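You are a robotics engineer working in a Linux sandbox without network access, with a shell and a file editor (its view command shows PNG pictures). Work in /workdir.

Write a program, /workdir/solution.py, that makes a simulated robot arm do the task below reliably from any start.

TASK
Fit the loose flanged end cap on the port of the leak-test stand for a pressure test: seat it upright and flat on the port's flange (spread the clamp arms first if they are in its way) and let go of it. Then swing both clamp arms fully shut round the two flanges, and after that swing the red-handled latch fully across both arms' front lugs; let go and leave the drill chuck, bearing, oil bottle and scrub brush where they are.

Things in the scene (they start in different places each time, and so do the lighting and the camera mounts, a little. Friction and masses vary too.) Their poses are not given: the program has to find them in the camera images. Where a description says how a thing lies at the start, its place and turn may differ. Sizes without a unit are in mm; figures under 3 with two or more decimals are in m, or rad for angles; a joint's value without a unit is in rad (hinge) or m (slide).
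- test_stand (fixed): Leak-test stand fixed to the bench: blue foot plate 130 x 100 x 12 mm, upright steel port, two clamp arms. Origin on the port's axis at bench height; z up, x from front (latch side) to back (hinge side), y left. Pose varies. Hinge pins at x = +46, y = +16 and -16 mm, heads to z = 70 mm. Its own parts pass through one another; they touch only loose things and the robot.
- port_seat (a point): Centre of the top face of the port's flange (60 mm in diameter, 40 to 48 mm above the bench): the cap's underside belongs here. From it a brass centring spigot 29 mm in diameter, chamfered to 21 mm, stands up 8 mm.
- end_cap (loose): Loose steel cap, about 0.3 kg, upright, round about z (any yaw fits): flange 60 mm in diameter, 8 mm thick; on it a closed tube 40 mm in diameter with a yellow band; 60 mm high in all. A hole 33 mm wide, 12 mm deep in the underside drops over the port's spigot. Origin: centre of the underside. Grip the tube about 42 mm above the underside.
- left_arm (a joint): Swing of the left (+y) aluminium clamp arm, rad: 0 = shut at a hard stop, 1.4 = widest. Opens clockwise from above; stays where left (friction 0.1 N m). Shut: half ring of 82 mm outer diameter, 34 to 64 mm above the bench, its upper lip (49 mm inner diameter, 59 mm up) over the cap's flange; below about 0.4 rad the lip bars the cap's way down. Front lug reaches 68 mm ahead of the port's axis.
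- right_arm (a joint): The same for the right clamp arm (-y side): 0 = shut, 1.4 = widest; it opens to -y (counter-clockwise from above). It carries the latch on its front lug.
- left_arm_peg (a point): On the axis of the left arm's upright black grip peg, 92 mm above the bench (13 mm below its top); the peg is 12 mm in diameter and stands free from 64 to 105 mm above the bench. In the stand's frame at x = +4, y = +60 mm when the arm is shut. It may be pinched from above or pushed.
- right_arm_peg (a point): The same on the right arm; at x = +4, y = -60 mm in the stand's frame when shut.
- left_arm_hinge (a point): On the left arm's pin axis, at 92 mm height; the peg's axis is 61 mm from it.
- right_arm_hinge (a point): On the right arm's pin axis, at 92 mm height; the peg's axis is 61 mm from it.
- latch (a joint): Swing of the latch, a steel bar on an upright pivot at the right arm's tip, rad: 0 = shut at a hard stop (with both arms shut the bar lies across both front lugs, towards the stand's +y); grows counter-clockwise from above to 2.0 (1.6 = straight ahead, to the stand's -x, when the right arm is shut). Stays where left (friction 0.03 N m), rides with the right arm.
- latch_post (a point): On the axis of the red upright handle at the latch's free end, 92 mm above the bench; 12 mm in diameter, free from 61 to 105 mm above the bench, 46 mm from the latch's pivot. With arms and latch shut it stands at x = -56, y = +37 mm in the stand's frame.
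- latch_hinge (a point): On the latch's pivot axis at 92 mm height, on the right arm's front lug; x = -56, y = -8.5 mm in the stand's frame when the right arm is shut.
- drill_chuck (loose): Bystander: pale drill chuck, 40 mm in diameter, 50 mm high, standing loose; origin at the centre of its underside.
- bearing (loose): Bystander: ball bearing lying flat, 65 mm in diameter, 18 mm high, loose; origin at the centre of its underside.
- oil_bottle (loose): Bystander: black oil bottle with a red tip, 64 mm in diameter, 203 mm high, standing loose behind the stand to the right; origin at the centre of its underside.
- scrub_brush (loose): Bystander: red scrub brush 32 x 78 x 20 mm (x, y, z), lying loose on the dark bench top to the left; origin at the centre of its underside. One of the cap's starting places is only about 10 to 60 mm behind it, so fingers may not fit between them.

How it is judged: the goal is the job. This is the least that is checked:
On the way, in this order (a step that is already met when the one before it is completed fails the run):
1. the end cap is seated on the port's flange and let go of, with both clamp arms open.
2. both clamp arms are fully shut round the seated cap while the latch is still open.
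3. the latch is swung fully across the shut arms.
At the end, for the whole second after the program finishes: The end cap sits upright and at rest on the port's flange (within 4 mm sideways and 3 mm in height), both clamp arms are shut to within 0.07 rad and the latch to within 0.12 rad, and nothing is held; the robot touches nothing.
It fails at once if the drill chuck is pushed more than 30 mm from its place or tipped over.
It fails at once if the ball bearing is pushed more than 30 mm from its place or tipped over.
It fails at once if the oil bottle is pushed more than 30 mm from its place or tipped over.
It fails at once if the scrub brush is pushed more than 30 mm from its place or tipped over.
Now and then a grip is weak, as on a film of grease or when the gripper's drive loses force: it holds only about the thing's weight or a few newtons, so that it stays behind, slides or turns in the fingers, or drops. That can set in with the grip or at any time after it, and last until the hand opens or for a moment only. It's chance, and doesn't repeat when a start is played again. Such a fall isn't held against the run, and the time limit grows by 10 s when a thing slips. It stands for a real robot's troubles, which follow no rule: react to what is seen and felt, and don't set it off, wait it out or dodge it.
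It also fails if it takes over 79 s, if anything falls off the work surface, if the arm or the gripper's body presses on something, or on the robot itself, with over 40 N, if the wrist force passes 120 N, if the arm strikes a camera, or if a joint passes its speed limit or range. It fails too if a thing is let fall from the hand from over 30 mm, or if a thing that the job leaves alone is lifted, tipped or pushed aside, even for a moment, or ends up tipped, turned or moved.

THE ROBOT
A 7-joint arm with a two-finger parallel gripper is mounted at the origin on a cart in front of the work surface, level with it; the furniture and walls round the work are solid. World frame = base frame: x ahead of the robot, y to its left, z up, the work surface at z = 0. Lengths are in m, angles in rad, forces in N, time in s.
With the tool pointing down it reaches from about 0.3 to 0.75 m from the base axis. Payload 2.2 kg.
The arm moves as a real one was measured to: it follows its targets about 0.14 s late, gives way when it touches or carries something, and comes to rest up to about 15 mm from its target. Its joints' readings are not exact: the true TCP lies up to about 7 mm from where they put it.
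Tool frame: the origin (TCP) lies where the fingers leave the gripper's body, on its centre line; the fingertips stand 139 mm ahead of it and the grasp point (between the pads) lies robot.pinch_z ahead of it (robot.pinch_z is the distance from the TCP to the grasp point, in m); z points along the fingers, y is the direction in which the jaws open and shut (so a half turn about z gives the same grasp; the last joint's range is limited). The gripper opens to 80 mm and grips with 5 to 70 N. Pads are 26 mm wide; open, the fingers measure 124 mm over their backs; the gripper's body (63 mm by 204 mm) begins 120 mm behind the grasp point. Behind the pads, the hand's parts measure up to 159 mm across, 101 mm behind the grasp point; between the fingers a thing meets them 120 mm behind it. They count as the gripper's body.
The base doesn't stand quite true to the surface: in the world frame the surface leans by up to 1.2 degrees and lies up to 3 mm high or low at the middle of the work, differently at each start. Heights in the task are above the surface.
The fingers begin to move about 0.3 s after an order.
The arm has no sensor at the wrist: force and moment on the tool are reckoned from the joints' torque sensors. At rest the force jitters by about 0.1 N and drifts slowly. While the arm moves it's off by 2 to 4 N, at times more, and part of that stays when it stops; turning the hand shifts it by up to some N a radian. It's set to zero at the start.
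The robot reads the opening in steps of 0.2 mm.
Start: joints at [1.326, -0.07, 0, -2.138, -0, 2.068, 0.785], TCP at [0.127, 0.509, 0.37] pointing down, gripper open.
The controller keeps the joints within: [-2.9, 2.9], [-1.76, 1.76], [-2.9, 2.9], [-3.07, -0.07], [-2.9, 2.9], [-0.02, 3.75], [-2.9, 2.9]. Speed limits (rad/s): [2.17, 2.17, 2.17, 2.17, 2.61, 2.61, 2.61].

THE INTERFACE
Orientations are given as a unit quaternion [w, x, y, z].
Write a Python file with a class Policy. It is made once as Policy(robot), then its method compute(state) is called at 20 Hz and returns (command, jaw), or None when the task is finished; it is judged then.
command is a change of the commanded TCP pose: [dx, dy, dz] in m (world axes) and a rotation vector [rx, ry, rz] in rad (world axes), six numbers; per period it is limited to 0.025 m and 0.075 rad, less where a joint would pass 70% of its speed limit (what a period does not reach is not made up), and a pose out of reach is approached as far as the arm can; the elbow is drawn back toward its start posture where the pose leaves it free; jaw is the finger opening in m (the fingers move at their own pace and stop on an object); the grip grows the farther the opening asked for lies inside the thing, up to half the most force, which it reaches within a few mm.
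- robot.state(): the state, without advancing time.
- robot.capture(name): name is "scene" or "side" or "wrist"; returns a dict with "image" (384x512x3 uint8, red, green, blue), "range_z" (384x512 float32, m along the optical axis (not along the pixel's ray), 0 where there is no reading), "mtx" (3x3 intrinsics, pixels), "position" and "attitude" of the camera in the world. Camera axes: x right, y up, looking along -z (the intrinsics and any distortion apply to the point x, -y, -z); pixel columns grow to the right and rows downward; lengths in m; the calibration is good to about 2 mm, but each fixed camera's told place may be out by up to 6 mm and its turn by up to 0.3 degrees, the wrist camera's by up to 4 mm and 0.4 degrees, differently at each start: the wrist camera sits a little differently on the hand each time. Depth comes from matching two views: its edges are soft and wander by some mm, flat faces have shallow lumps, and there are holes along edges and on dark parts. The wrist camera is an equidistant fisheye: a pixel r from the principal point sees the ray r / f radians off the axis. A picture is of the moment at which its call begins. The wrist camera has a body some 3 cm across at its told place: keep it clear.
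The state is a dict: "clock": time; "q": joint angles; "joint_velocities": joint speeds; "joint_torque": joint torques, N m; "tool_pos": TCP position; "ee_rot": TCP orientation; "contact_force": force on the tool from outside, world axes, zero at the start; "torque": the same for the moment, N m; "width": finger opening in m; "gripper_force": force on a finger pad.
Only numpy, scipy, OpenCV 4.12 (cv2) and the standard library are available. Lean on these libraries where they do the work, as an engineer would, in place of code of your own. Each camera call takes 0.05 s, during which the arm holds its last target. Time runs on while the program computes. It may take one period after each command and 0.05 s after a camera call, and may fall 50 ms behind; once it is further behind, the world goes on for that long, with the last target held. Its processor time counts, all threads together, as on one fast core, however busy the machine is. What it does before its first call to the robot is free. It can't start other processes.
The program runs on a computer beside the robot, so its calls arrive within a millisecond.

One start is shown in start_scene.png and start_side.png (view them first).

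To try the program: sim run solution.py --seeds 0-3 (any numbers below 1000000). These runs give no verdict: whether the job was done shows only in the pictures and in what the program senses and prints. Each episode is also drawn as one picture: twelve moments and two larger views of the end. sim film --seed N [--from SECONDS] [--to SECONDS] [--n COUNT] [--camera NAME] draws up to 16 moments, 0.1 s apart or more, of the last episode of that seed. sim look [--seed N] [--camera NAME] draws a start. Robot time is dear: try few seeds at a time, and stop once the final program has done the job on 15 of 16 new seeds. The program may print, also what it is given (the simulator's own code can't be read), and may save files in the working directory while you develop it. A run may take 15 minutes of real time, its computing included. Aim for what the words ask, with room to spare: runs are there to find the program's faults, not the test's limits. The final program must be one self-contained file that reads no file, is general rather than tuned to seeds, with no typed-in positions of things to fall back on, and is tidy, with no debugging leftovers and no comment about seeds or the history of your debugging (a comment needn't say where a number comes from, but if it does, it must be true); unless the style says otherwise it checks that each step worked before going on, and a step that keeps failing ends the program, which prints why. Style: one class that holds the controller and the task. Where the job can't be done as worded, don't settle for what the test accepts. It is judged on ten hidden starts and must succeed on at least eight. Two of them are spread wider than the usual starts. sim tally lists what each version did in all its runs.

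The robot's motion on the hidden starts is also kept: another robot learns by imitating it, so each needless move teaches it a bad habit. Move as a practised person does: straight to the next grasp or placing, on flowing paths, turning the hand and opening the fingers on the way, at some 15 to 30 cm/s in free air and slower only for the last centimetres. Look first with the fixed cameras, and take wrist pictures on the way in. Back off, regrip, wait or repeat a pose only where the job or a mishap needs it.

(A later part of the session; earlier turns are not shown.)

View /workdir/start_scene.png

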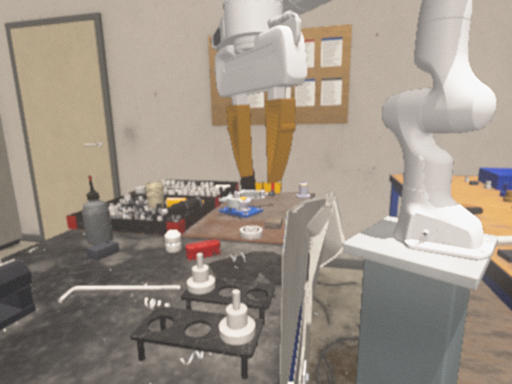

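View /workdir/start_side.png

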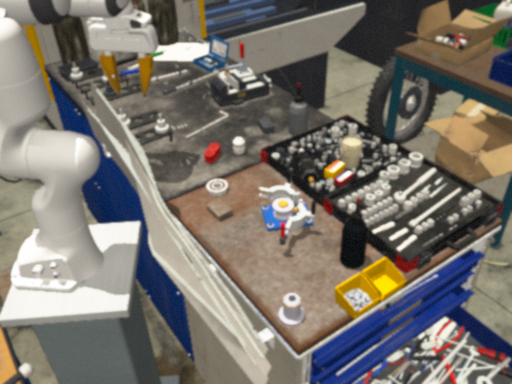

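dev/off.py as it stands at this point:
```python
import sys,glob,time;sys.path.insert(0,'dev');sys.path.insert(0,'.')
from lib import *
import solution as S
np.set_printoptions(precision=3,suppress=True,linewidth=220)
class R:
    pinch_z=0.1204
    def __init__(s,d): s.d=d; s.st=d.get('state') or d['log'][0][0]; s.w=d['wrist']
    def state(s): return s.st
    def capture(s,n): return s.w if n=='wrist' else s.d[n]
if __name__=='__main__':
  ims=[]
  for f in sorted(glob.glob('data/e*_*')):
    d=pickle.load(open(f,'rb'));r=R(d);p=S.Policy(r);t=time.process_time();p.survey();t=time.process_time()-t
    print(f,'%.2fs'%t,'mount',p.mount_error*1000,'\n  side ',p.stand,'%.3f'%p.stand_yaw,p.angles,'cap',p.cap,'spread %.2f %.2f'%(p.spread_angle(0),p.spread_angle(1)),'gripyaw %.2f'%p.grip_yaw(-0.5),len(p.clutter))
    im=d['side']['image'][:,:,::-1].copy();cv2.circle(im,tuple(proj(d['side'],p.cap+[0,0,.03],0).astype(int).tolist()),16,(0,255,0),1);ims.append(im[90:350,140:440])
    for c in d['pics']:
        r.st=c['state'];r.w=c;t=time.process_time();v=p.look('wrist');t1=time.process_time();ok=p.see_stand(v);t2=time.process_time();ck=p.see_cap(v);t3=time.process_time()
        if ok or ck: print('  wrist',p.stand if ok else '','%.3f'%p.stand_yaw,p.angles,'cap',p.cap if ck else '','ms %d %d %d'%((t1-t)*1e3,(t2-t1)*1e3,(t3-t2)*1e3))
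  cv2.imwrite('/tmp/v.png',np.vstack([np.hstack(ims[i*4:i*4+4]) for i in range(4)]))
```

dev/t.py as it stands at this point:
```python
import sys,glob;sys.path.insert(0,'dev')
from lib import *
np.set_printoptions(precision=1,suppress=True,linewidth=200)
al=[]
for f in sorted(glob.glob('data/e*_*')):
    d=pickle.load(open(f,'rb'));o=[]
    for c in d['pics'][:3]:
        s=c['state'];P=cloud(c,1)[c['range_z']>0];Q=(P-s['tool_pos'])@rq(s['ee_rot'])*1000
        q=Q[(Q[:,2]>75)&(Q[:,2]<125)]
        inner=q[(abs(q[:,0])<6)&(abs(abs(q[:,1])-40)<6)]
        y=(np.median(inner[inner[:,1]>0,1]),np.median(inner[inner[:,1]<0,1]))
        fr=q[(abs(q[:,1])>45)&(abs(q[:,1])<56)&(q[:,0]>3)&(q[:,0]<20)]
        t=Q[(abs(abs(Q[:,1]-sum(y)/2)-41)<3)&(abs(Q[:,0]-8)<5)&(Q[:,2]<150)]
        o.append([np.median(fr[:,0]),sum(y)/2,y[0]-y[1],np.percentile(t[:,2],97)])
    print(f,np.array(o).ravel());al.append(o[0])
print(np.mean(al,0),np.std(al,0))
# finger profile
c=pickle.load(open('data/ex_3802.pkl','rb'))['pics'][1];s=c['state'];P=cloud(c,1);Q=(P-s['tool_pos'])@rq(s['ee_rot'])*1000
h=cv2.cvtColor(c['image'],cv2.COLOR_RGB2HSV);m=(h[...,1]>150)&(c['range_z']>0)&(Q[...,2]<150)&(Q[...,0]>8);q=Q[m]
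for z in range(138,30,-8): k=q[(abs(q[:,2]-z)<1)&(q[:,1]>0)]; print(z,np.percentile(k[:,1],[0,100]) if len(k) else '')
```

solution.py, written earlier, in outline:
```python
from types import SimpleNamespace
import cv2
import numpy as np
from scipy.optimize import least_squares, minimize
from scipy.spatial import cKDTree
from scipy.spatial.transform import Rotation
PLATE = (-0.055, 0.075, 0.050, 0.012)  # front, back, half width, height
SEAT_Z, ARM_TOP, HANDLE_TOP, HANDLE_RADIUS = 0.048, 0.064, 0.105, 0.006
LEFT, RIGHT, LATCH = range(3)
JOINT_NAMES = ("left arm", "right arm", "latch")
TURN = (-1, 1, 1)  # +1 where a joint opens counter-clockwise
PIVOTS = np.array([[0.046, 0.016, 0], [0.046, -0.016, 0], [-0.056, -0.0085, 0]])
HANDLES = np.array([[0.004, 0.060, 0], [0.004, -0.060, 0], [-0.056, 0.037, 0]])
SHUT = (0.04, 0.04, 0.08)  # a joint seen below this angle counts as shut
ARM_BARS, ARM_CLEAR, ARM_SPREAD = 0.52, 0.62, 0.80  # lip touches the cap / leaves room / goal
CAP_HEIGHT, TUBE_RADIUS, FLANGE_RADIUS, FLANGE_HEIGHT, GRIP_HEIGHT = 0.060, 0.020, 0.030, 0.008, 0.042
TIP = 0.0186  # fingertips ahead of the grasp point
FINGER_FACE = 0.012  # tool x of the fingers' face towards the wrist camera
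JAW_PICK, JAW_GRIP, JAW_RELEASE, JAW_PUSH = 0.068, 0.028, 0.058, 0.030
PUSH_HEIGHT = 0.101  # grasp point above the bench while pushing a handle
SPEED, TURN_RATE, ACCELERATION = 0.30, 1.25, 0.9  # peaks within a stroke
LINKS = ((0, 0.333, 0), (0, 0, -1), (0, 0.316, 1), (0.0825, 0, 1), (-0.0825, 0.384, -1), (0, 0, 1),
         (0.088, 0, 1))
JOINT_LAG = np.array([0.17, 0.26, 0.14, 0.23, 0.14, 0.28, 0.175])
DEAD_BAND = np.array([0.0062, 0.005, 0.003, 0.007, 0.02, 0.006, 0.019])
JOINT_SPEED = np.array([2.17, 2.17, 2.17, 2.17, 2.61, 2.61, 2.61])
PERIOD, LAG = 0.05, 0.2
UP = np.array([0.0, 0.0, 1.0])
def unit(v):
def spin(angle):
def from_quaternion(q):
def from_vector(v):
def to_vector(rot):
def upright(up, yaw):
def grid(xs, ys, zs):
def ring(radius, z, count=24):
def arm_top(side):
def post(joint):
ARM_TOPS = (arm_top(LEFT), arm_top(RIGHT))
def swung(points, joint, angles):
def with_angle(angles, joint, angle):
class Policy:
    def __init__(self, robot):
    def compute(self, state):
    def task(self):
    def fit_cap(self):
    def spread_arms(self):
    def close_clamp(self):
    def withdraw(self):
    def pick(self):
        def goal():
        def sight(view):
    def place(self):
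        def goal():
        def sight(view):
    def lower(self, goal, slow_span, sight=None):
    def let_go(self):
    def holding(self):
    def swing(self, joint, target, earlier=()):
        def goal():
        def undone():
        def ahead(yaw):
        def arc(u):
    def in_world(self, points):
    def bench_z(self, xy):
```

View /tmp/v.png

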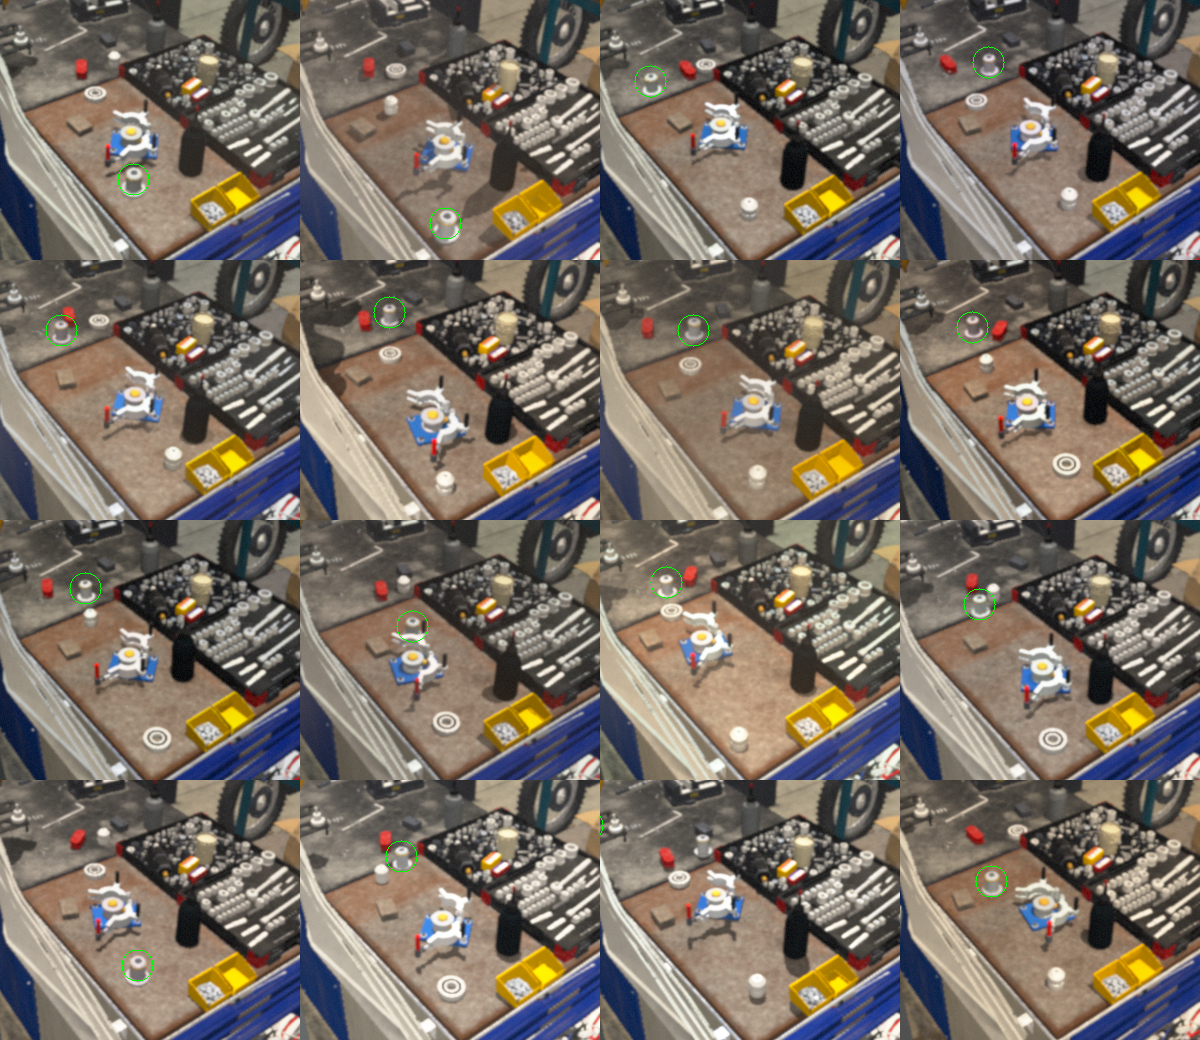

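```bash
cd /workdir; cat > dev/t.py <<'E'
import sys;sys.path.insert(0,'dev')
from off import *
from solution import *
def feats(p,view):
    pts=p.raised_points(view)
    tops=pts[(abs(pts[:,2]-CAP_HEIGHT+0.003)<0.010)&(np.hypot(*pts[:,:2].T)<0.8)]
    cells=np.unique(np.round(tops[:,:2]/0.003),axis=0)
    cells=np.unique((cells[:,None]+grid([-1,0,1],[-1,0,1],[0])[:,:2]).reshape(-1,2),axis=0)*0.003
    bases=np.c_[cells,np.zeros(len(cells))];bases-=np.outer((bases-view.bench_point)@view.up,view.up)
    to=(view.origin-bases)*[1,1,0];to/=np.linalg.norm(to,axis=1)[:,None];ac=np.cross(UP,to)
    shade=view.hsv[...,2].astype(np.float32)
    def at(im,m): return p.sample(view,im,bases[:,None]+m[:,:1]*to[:,None]+m[:,1:2]*ac[:,None]+m[:,2:]*UP)
    dot=ring(.004,CAP_HEIGHT,4);lid=ring(.016,CAP_HEIGHT,10);wall=np.vstack([ring(.02,z,12)[[-1,0,1]] for z in(.02,.03,.04)]);rim=ring(.026,FLANGE_HEIGHT,12)[np.arange(-3,4)]
    D,L,W,F=[at(shade,m).mean(1) for m in(dot,lid,wall,rim)]
    m=np.vstack([dot,wall,rim]);e=np.nan_to_num(at(view.height,m)-m[:,2],nan=0.01);dm=np.minimum(abs(e),0.02).mean(1)
    c1=(L-D)/L;c2=(F-W)/F
    return bases,np.c_[c1,c2,dm*100]
for f in sorted(glob.glob('data/e*_*')):
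    d=pickle.load(open(f,'rb'));r=R(d);p=S.Policy(r);p.survey()
    for n in('side','scene'):
        v=p.look(n);b,F=feats(p,v);m=np.nan_to_num(np.minimum(F[:,0],.25)+np.minimum(F[:,1],.25)-0.5*F[:,2],nan=-9);o=''
        for k in range(3):
            i=m.argmax();o+=' | %.2f %s %s'%(m[i],b[i,:2],F[i].round(2));m[np.linalg.norm(b-b[i],axis=1)<0.04]=-9
        print(f[5:-4],n,len(b),o)
E
python3 dev/t.py
```

```text
e2_37307 side 2855  | 0.43 [ 0.51  -0.096] [0.3  0.53 0.13] | 0.18 [0.639 0.243] [0.31 0.33 0.65] | 0.07 [ 0.684 -0.054] [0.4  0.33 0.85]
e2_37307 scene 1083  | 0.19 [0.036 0.648] [0.23 0.27 0.6 ] | 0.14 [0.621 0.273] [0.18 0.31 0.57] | 0.02 [-0.105  0.045] [0.06 0.12 0.32]
e2_37785 side 3087  | 0.39 [ 0.528 -0.207] [0.39 0.2  0.12] | 0.08 [ 0.702 -0.078] [0.26 0.46 0.85] | 0.04 [0.633 0.273] [0.18 0.29 0.78]
e2_37785 scene 1068  | 0.11 [0.633 0.276] [0.24 0.17 0.59] | 0.05 [0.036 0.648] [0.11 0.24 0.58] | 0.02 [0.63  0.354] [0.26 0.35 0.96]
e2_39019 side 3082  | 0.37 [0.309 0.369] [0.25 0.5  0.25] | 0.15 [ 0.687 -0.087] [0.56 0.79 0.7 ] | 0.11 [0.633 0.249] [0.37 0.63 0.78]
e2_39019 scene 1135  | 0.23 [0.309 0.366] [0.07 0.41 0.19] | 0.18 [0.63 0.27] [0.26 0.36 0.64] | 0.18 [0.039 0.645] [0.28 0.29 0.64]
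e2_39647 side 2696  | 0.28 [0.432 0.456] [0.16 0.34 0.25] | 0.15 [0.651 0.249] [0.36 0.28 0.71] | 0.11 [ 0.027 -0.048] [0.1  0.22 0.42]
e2_39647 scene 1206  | 0.17 [0.42  0.456] [0.07 0.2  0.22] | 0.05 [0.648 0.333] [0.33 0.39 0.89] | 0.04 [0.045 0.648] [0.1  0.28 0.62]
e2_39786 side 2597  | 0.35 [0.348 0.399] [0.19 0.41 0.19] | 0.18 [0.192 0.582] [0.19 0.25 0.51] | 0.06 [ 0.702 -0.075] [0.47 0.45 0.87]
e2_39786 scene 1142  | 0.37 [0.345 0.408] [0.19 0.34 0.16] | 0.14 [0.033 0.06 ] [0.17 0.26 0.55] | 0.13 [0.627 0.276] [0.21 0.28 0.67]
e2_40404 side 2965  | 0.24 [0.429 0.483] [0.2  0.24 0.39] | 0.15 [0.639 0.249] [0.28 0.38 0.69] | 0.06 [ 0.711 -0.072] [0.49 0.65 0.89]
e2_40404 scene 1038  | 0.18 [0.429 0.495] [0.11 0.19 0.24] | 0.10 [ 0.684 -0.012] [0.23 0.19 0.62] | 0.03 [-0.09   0.051] [0.04 0.15 0.31]
e2_40722 side 2644  | 0.17 [0.429 0.429] [0.1  0.23 0.33] | 0.06 [0.639 0.243] [0.25 0.3  0.89] | -0.01 [ 0.714 -0.084] [0.39 0.49 1.02]
e2_40722 scene 1107  | 0.12 [0.423 0.432] [0.12 0.15 0.3 ] | 0.05 [0.645 0.33 ] [0.22 0.25 0.84] | 0.02 [0.042 0.651] [0.08 0.28 0.62]
e2_40880 side 2849  | 0.26 [0.36  0.453] [0.2  0.5  0.36] | 0.19 [0.642 0.249] [0.24 0.29 0.6 ] | 0.11 [ 0.69  -0.006] [0.29 0.84 0.79]
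e2_40880 scene 1079  | 0.34 [0.663 0.024] [0.34 0.64 0.32] | 0.15 [0.048 0.651] [0.2  0.39 0.6 ] | 0.13 [0.363 0.459] [0.1  0.31 0.44]
e2_40907 side 3048  | 0.33 [0.426 0.435] [0.22 0.42 0.27] | 0.09 [0.639 0.243] [0.36 0.37 0.81] | 0.06 [0.648 0.015] [0.64 0.65 0.88]
e2_40907 scene 1076  | 0.14 [0.039 0.642] [0.17 0.39 0.56] | 0.12 [0.417 0.435] [0.03 0.29 0.3 ] | 0.10 [0.636 0.327] [0.24 0.32 0.79]
e2_41144 side 2967  | 0.18 [0.639 0.252] [0.35 0.24 0.63] | 0.14 [0.177 0.597] [0.15 0.25 0.51] | 0.07 [ 0.693 -0.054] [0.42 0.36 0.86]
e2_41144 scene 1136  | 0.26 [ 0.723 -0.027] [0.31 0.64 0.48] | 0.16 [0.627 0.276] [0.26 0.26 0.67] | 0.13 [0.036 0.648] [0.15 0.3  0.55]
e2_41507 side 2724  | 0.21 [0.378 0.408] [0.16 0.33 0.4 ] | 0.19 [0.645 0.234] [0.28 0.27 0.62] | 0.09 [ 0.69 -0.06] [0.34 0.42 0.81]
e2_41507 scene 1176  | 0.23 [0.375 0.426] [0.13 0.22 0.24] | 0.20 [ 0.693 -0.045] [0.31 0.51 0.6 ] | 0.08 [0.648 0.324] [0.28 0.28 0.84]
e2_41791 side 2813  | 0.29 [0.408 0.354] [0.18 0.39 0.28] | 0.15 [0.63  0.261] [0.23 0.62 0.66] | 0.09 [ 0.678 -0.072] [0.38 0.68 0.81]
e2_41791 scene 1149  | 0.25 [0.402 0.36 ] [0.14 0.32 0.28] | 0.18 [0.039 0.648] [0.21 0.35 0.56] | 0.18 [0.624 0.279] [0.25 0.24 0.63]
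ex_3607 side 2737  | 0.42 [ 0.531 -0.123] [0.26 0.48 0.17] | 0.23 [0.192 0.588] [0.24 0.22 0.48] | 0.16 [0.636 0.267] [0.2  0.57 0.6 ]
ex_3607 scene 1018  | 0.19 [0.039 0.651] [0.22 0.27 0.58] | 0.14 [0.678 0.03 ] [0.36 0.56 0.72] | 0.13 [0.627 0.279] [0.21 0.3  0.65]
ex_3802 side 2679  | 0.28 [0.459 0.357] [0.18 0.27 0.3 ] | 0.17 [0.627 0.264] [0.25 0.64 0.66] | 0.09 [0.186 0.588] [0.17 0.17 0.49]
ex_3802 scene 1076  | 0.13 [0.45  0.357] [0.02 0.22 0.24] | 0.12 [0.039 0.645] [0.17 0.23 0.56] | 0.04 [-0.036  0.051] [-0.    0.14  0.21]
ex_3992 side 2636  | 0.16 [0.645 0.249] [0.38 0.4  0.68] | 0.09 [0.192 0.585] [0.16 0.2  0.53] | 0.07 [ 0.711 -0.042] [0.58 0.24 0.85]
ex_3992 scene 1086  | 0.19 [0.621 0.285] [0.26 0.35 0.61] | 0.10 [0.639 0.336] [0.25 0.42 0.8 ] | 0.09 [-0.015  0.069] [0.03 0.22 0.31]
ex_4134 side 2786  | 0.38 [0.42  0.192] [0.29 0.29 0.25] | 0.21 [0.648 0.237] [0.4  0.27 0.58] | 0.08 [ 0.702 -0.066] [0.56 0.53 0.84]
ex_4134 scene 1094  | 0.16 [0.627 0.279] [0.25 0.35 0.68] | 0.10 [0.648 0.324] [0.3  0.32 0.8 ] | 0.06 [0.411 0.207] [0.12 0.12 0.36]
```

```bash
cd /workdir; cat > dev/t2.py <<'E'
import sys;sys.path.insert(0,'dev')
from off import *
rows=[]
for f in ('ex_3992','e2_41144','e2_40722'):
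    d=pickle.load(open('data/%s.pkl'%f,'rb'));r=R(d);p=S.Policy(r);p.survey();row=[]
    for n,sl in(('side',np.s_[110:230,190:320]),('scene',np.s_[160:280,160:290])):
        v=p.look(n);print(v.bench_point,v.up)
        z=cv2.applyColorMap(np.clip((np.nan_to_num(v.height)+0.01)/0.08*255,0,255).astype(np.uint8),cv2.COLORMAP_TURBO);z[v.depth==0]=0
        row+=[cv2.resize(i[sl],None,fx=3.5,fy=3.5,interpolation=0) for i in(d[n]['image'][:,:,::-1],z)]
    rows.append(np.hstack(row))
cv2.imwrite('/tmp/v.png',np.vstack(rows))
E
python3 dev/t2.py
```

View /tmp/v.png

```text
[0.486 0.088 0.001] [-0.01  -0.019  1.   ]
[ 0.355  0.514 -0.   ] [-0.004 -0.017  1.   ]
[ 0.479  0.101 -0.002] [0.013 0.001 1.   ]
[ 0.353  0.485 -0.001] [0.012 0.004 1.   ]
[0.468 0.098 0.009] [ 0.007 -0.014  1.   ]
[0.365 0.507 0.009] [ 0.01 -0.01  1.  ]
```

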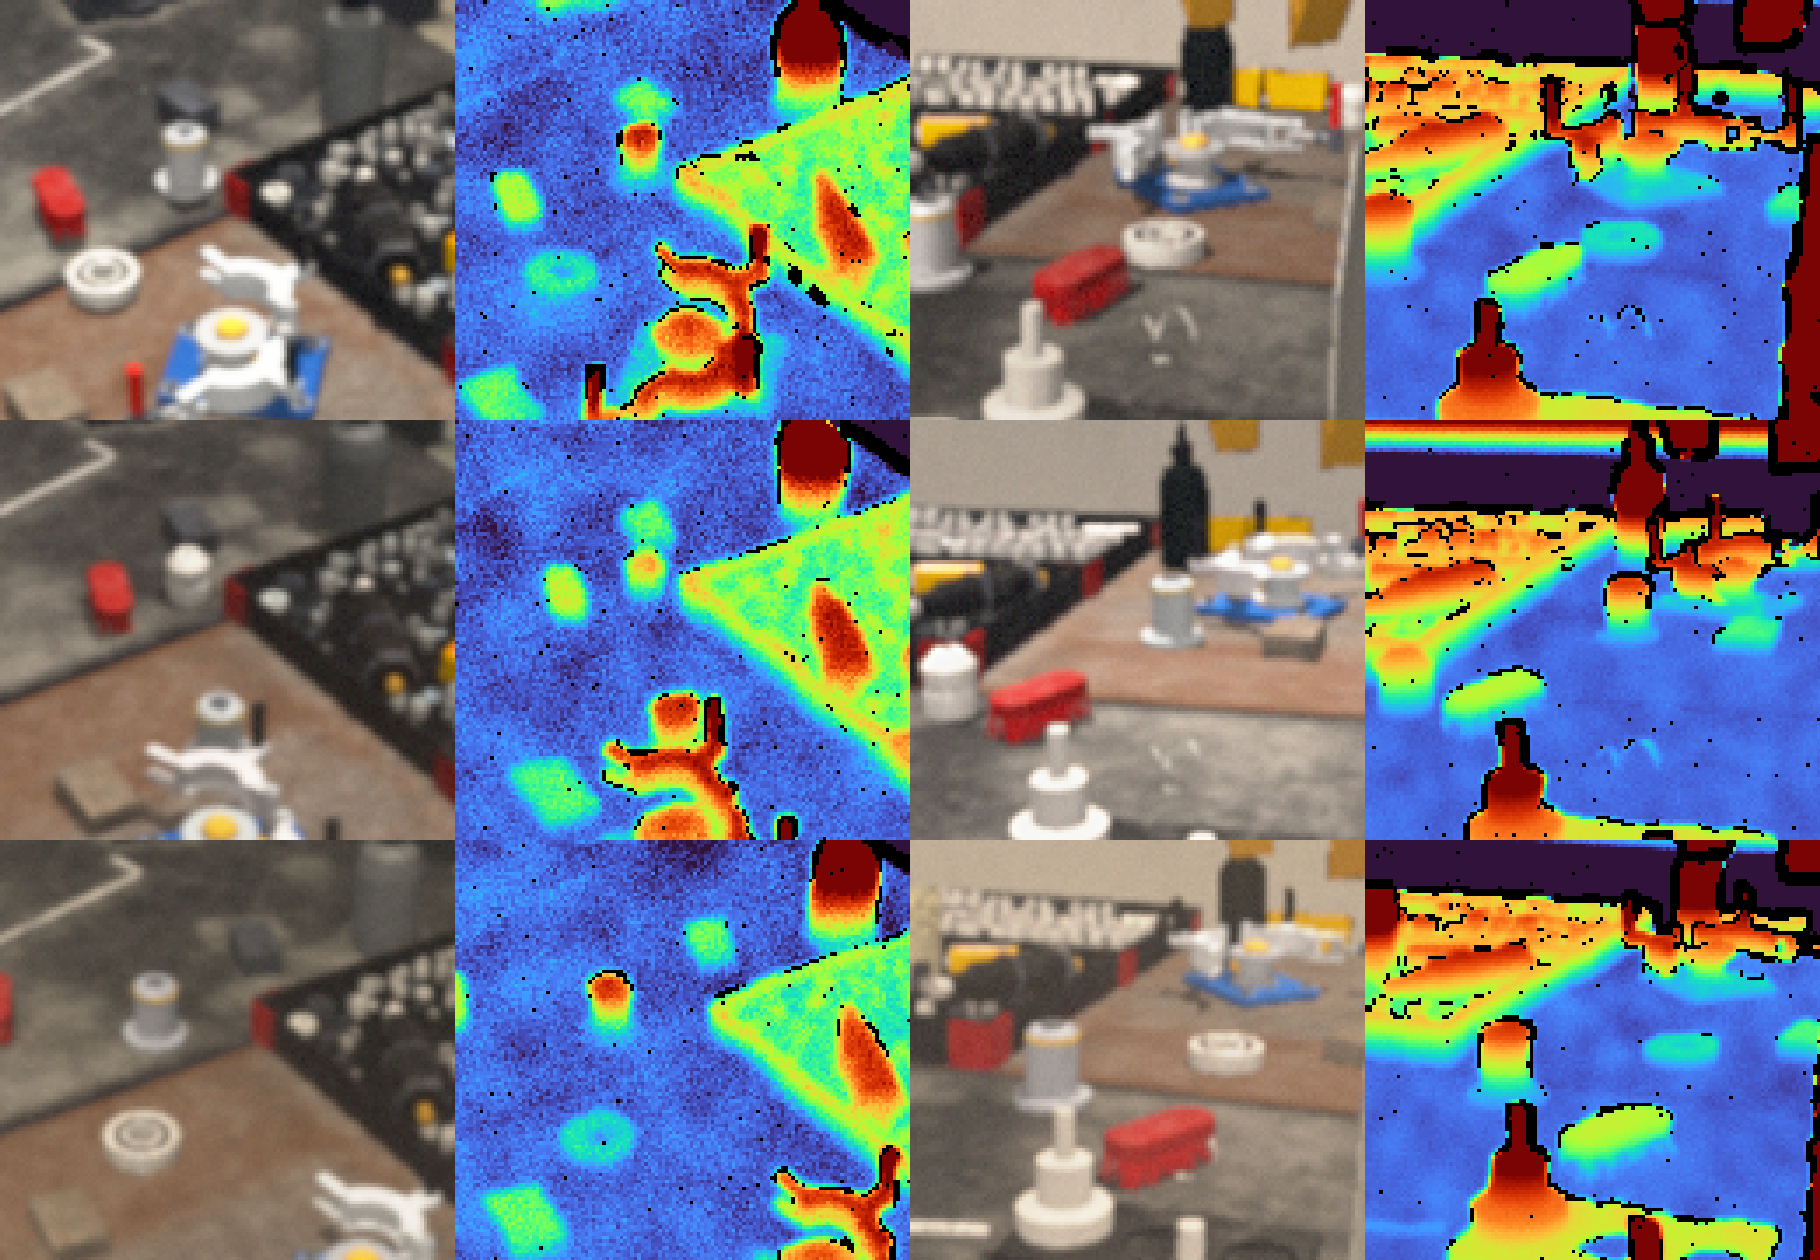

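```bash
cd /workdir; sed -i '/^for f in sorted/,$d' dev/t.py; cat >> dev/t.py <<'E'
for f,n,c in (('ex_3992','side',None),('ex_3992','scene',None),('e2_41144','scene',(0.5,0.2))):
    d=pickle.load(open('data/%s.pkl'%f,'rb'));r=R(d);p=S.Policy(r);p.survey();v=p.look(n)
    if c is None and n=='side': cc=v.points[149,242];print(cc,v.height[145:160,238:247]*1000)
    c=c or cc[:2]
    b,F=feats(p,v);k=np.linalg.norm(b[:,:2]-c,axis=1)<0.03;print(k.sum());o=np.argsort(F[k,2])[:5];print(np.c_[b[k],F[k]][o])
E
python3 dev/t.py
```

```text
[0.485 0.456 0.073] [[10.661 20.866 34.842 40.267 46.213 48.203 50.421 45.287    nan]
 [25.531 39.671 51.987 52.292 54.429 58.073 57.115 52.893 46.408]
 [35.887 51.1   59.849 65.457 62.945 64.816 65.822 65.303 55.122]
 [49.808 58.943 59.62  64.201 64.785 60.747 63.029 61.366 58.875]
 [51.395 59.772 58.975 60.794 64.453 66.124 60.366 60.117 56.649]
 [48.637 55.972 56.74  62.226 66.246 53.821 61.285 59.014 57.472]
 [47.719 54.557 53.923 56.333 63.034 53.959 57.071 53.682 54.056]
 [42.742 46.425 46.11  51.449 55.926 54.334 54.436 53.547 50.529]
 [33.661 46.272 44.622 42.814 48.099 49.554 50.269 47.859 39.993]
 [30.986 37.799 43.63  44.826 48.09  49.336 46.604 40.235 39.328]
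 [26.357 33.114 35.583 40.068 42.179 35.892 39.424 39.686 31.543]
 [24.838 27.674 33.373 37.655 41.728 39.501 36.038 36.933 32.122]
 [20.651 25.929 30.411 31.893 34.782 35.175 31.101 27.51  28.257]
 [19.232 19.973 26.339 31.063 27.612 27.426 29.067 27.216 24.746]
 [15.333 18.17  20.92  24.231 23.543 24.701 22.327 20.303 20.474]]
81
[[ 0.483  0.474  0.008 -0.019  0.15   0.349]
 [ 0.489  0.471  0.008  0.067  0.202  0.397]
 [ 0.486  0.471  0.008  0.067  0.199  0.434]
 [ 0.48   0.474  0.008 -0.204  0.001  0.476]
 [ 0.489  0.468  0.008 -0.006  0.155  0.502]]
21
[[ 0.477  0.483 -0.    -0.028  0.025  0.284]
 [ 0.474  0.477 -0.     0.083  0.11   0.292]
 [ 0.474  0.48  -0.     0.081  0.09   0.325]
 [ 0.474  0.483 -0.    -0.007  0.041  0.364]
 [ 0.471  0.48  -0.     0.018  0.072  0.366]]
39
[[ 0.486  0.207 -0.001  0.002  0.236  0.266]
 [ 0.486  0.21  -0.001  0.025  0.234  0.306]
 [ 0.486  0.213 -0.001  0.023  0.215  0.321]
 [ 0.483  0.21  -0.001 -0.023  0.221  0.334]
 [ 0.483  0.207 -0.001 -0.063  0.219  0.36 ]]
```

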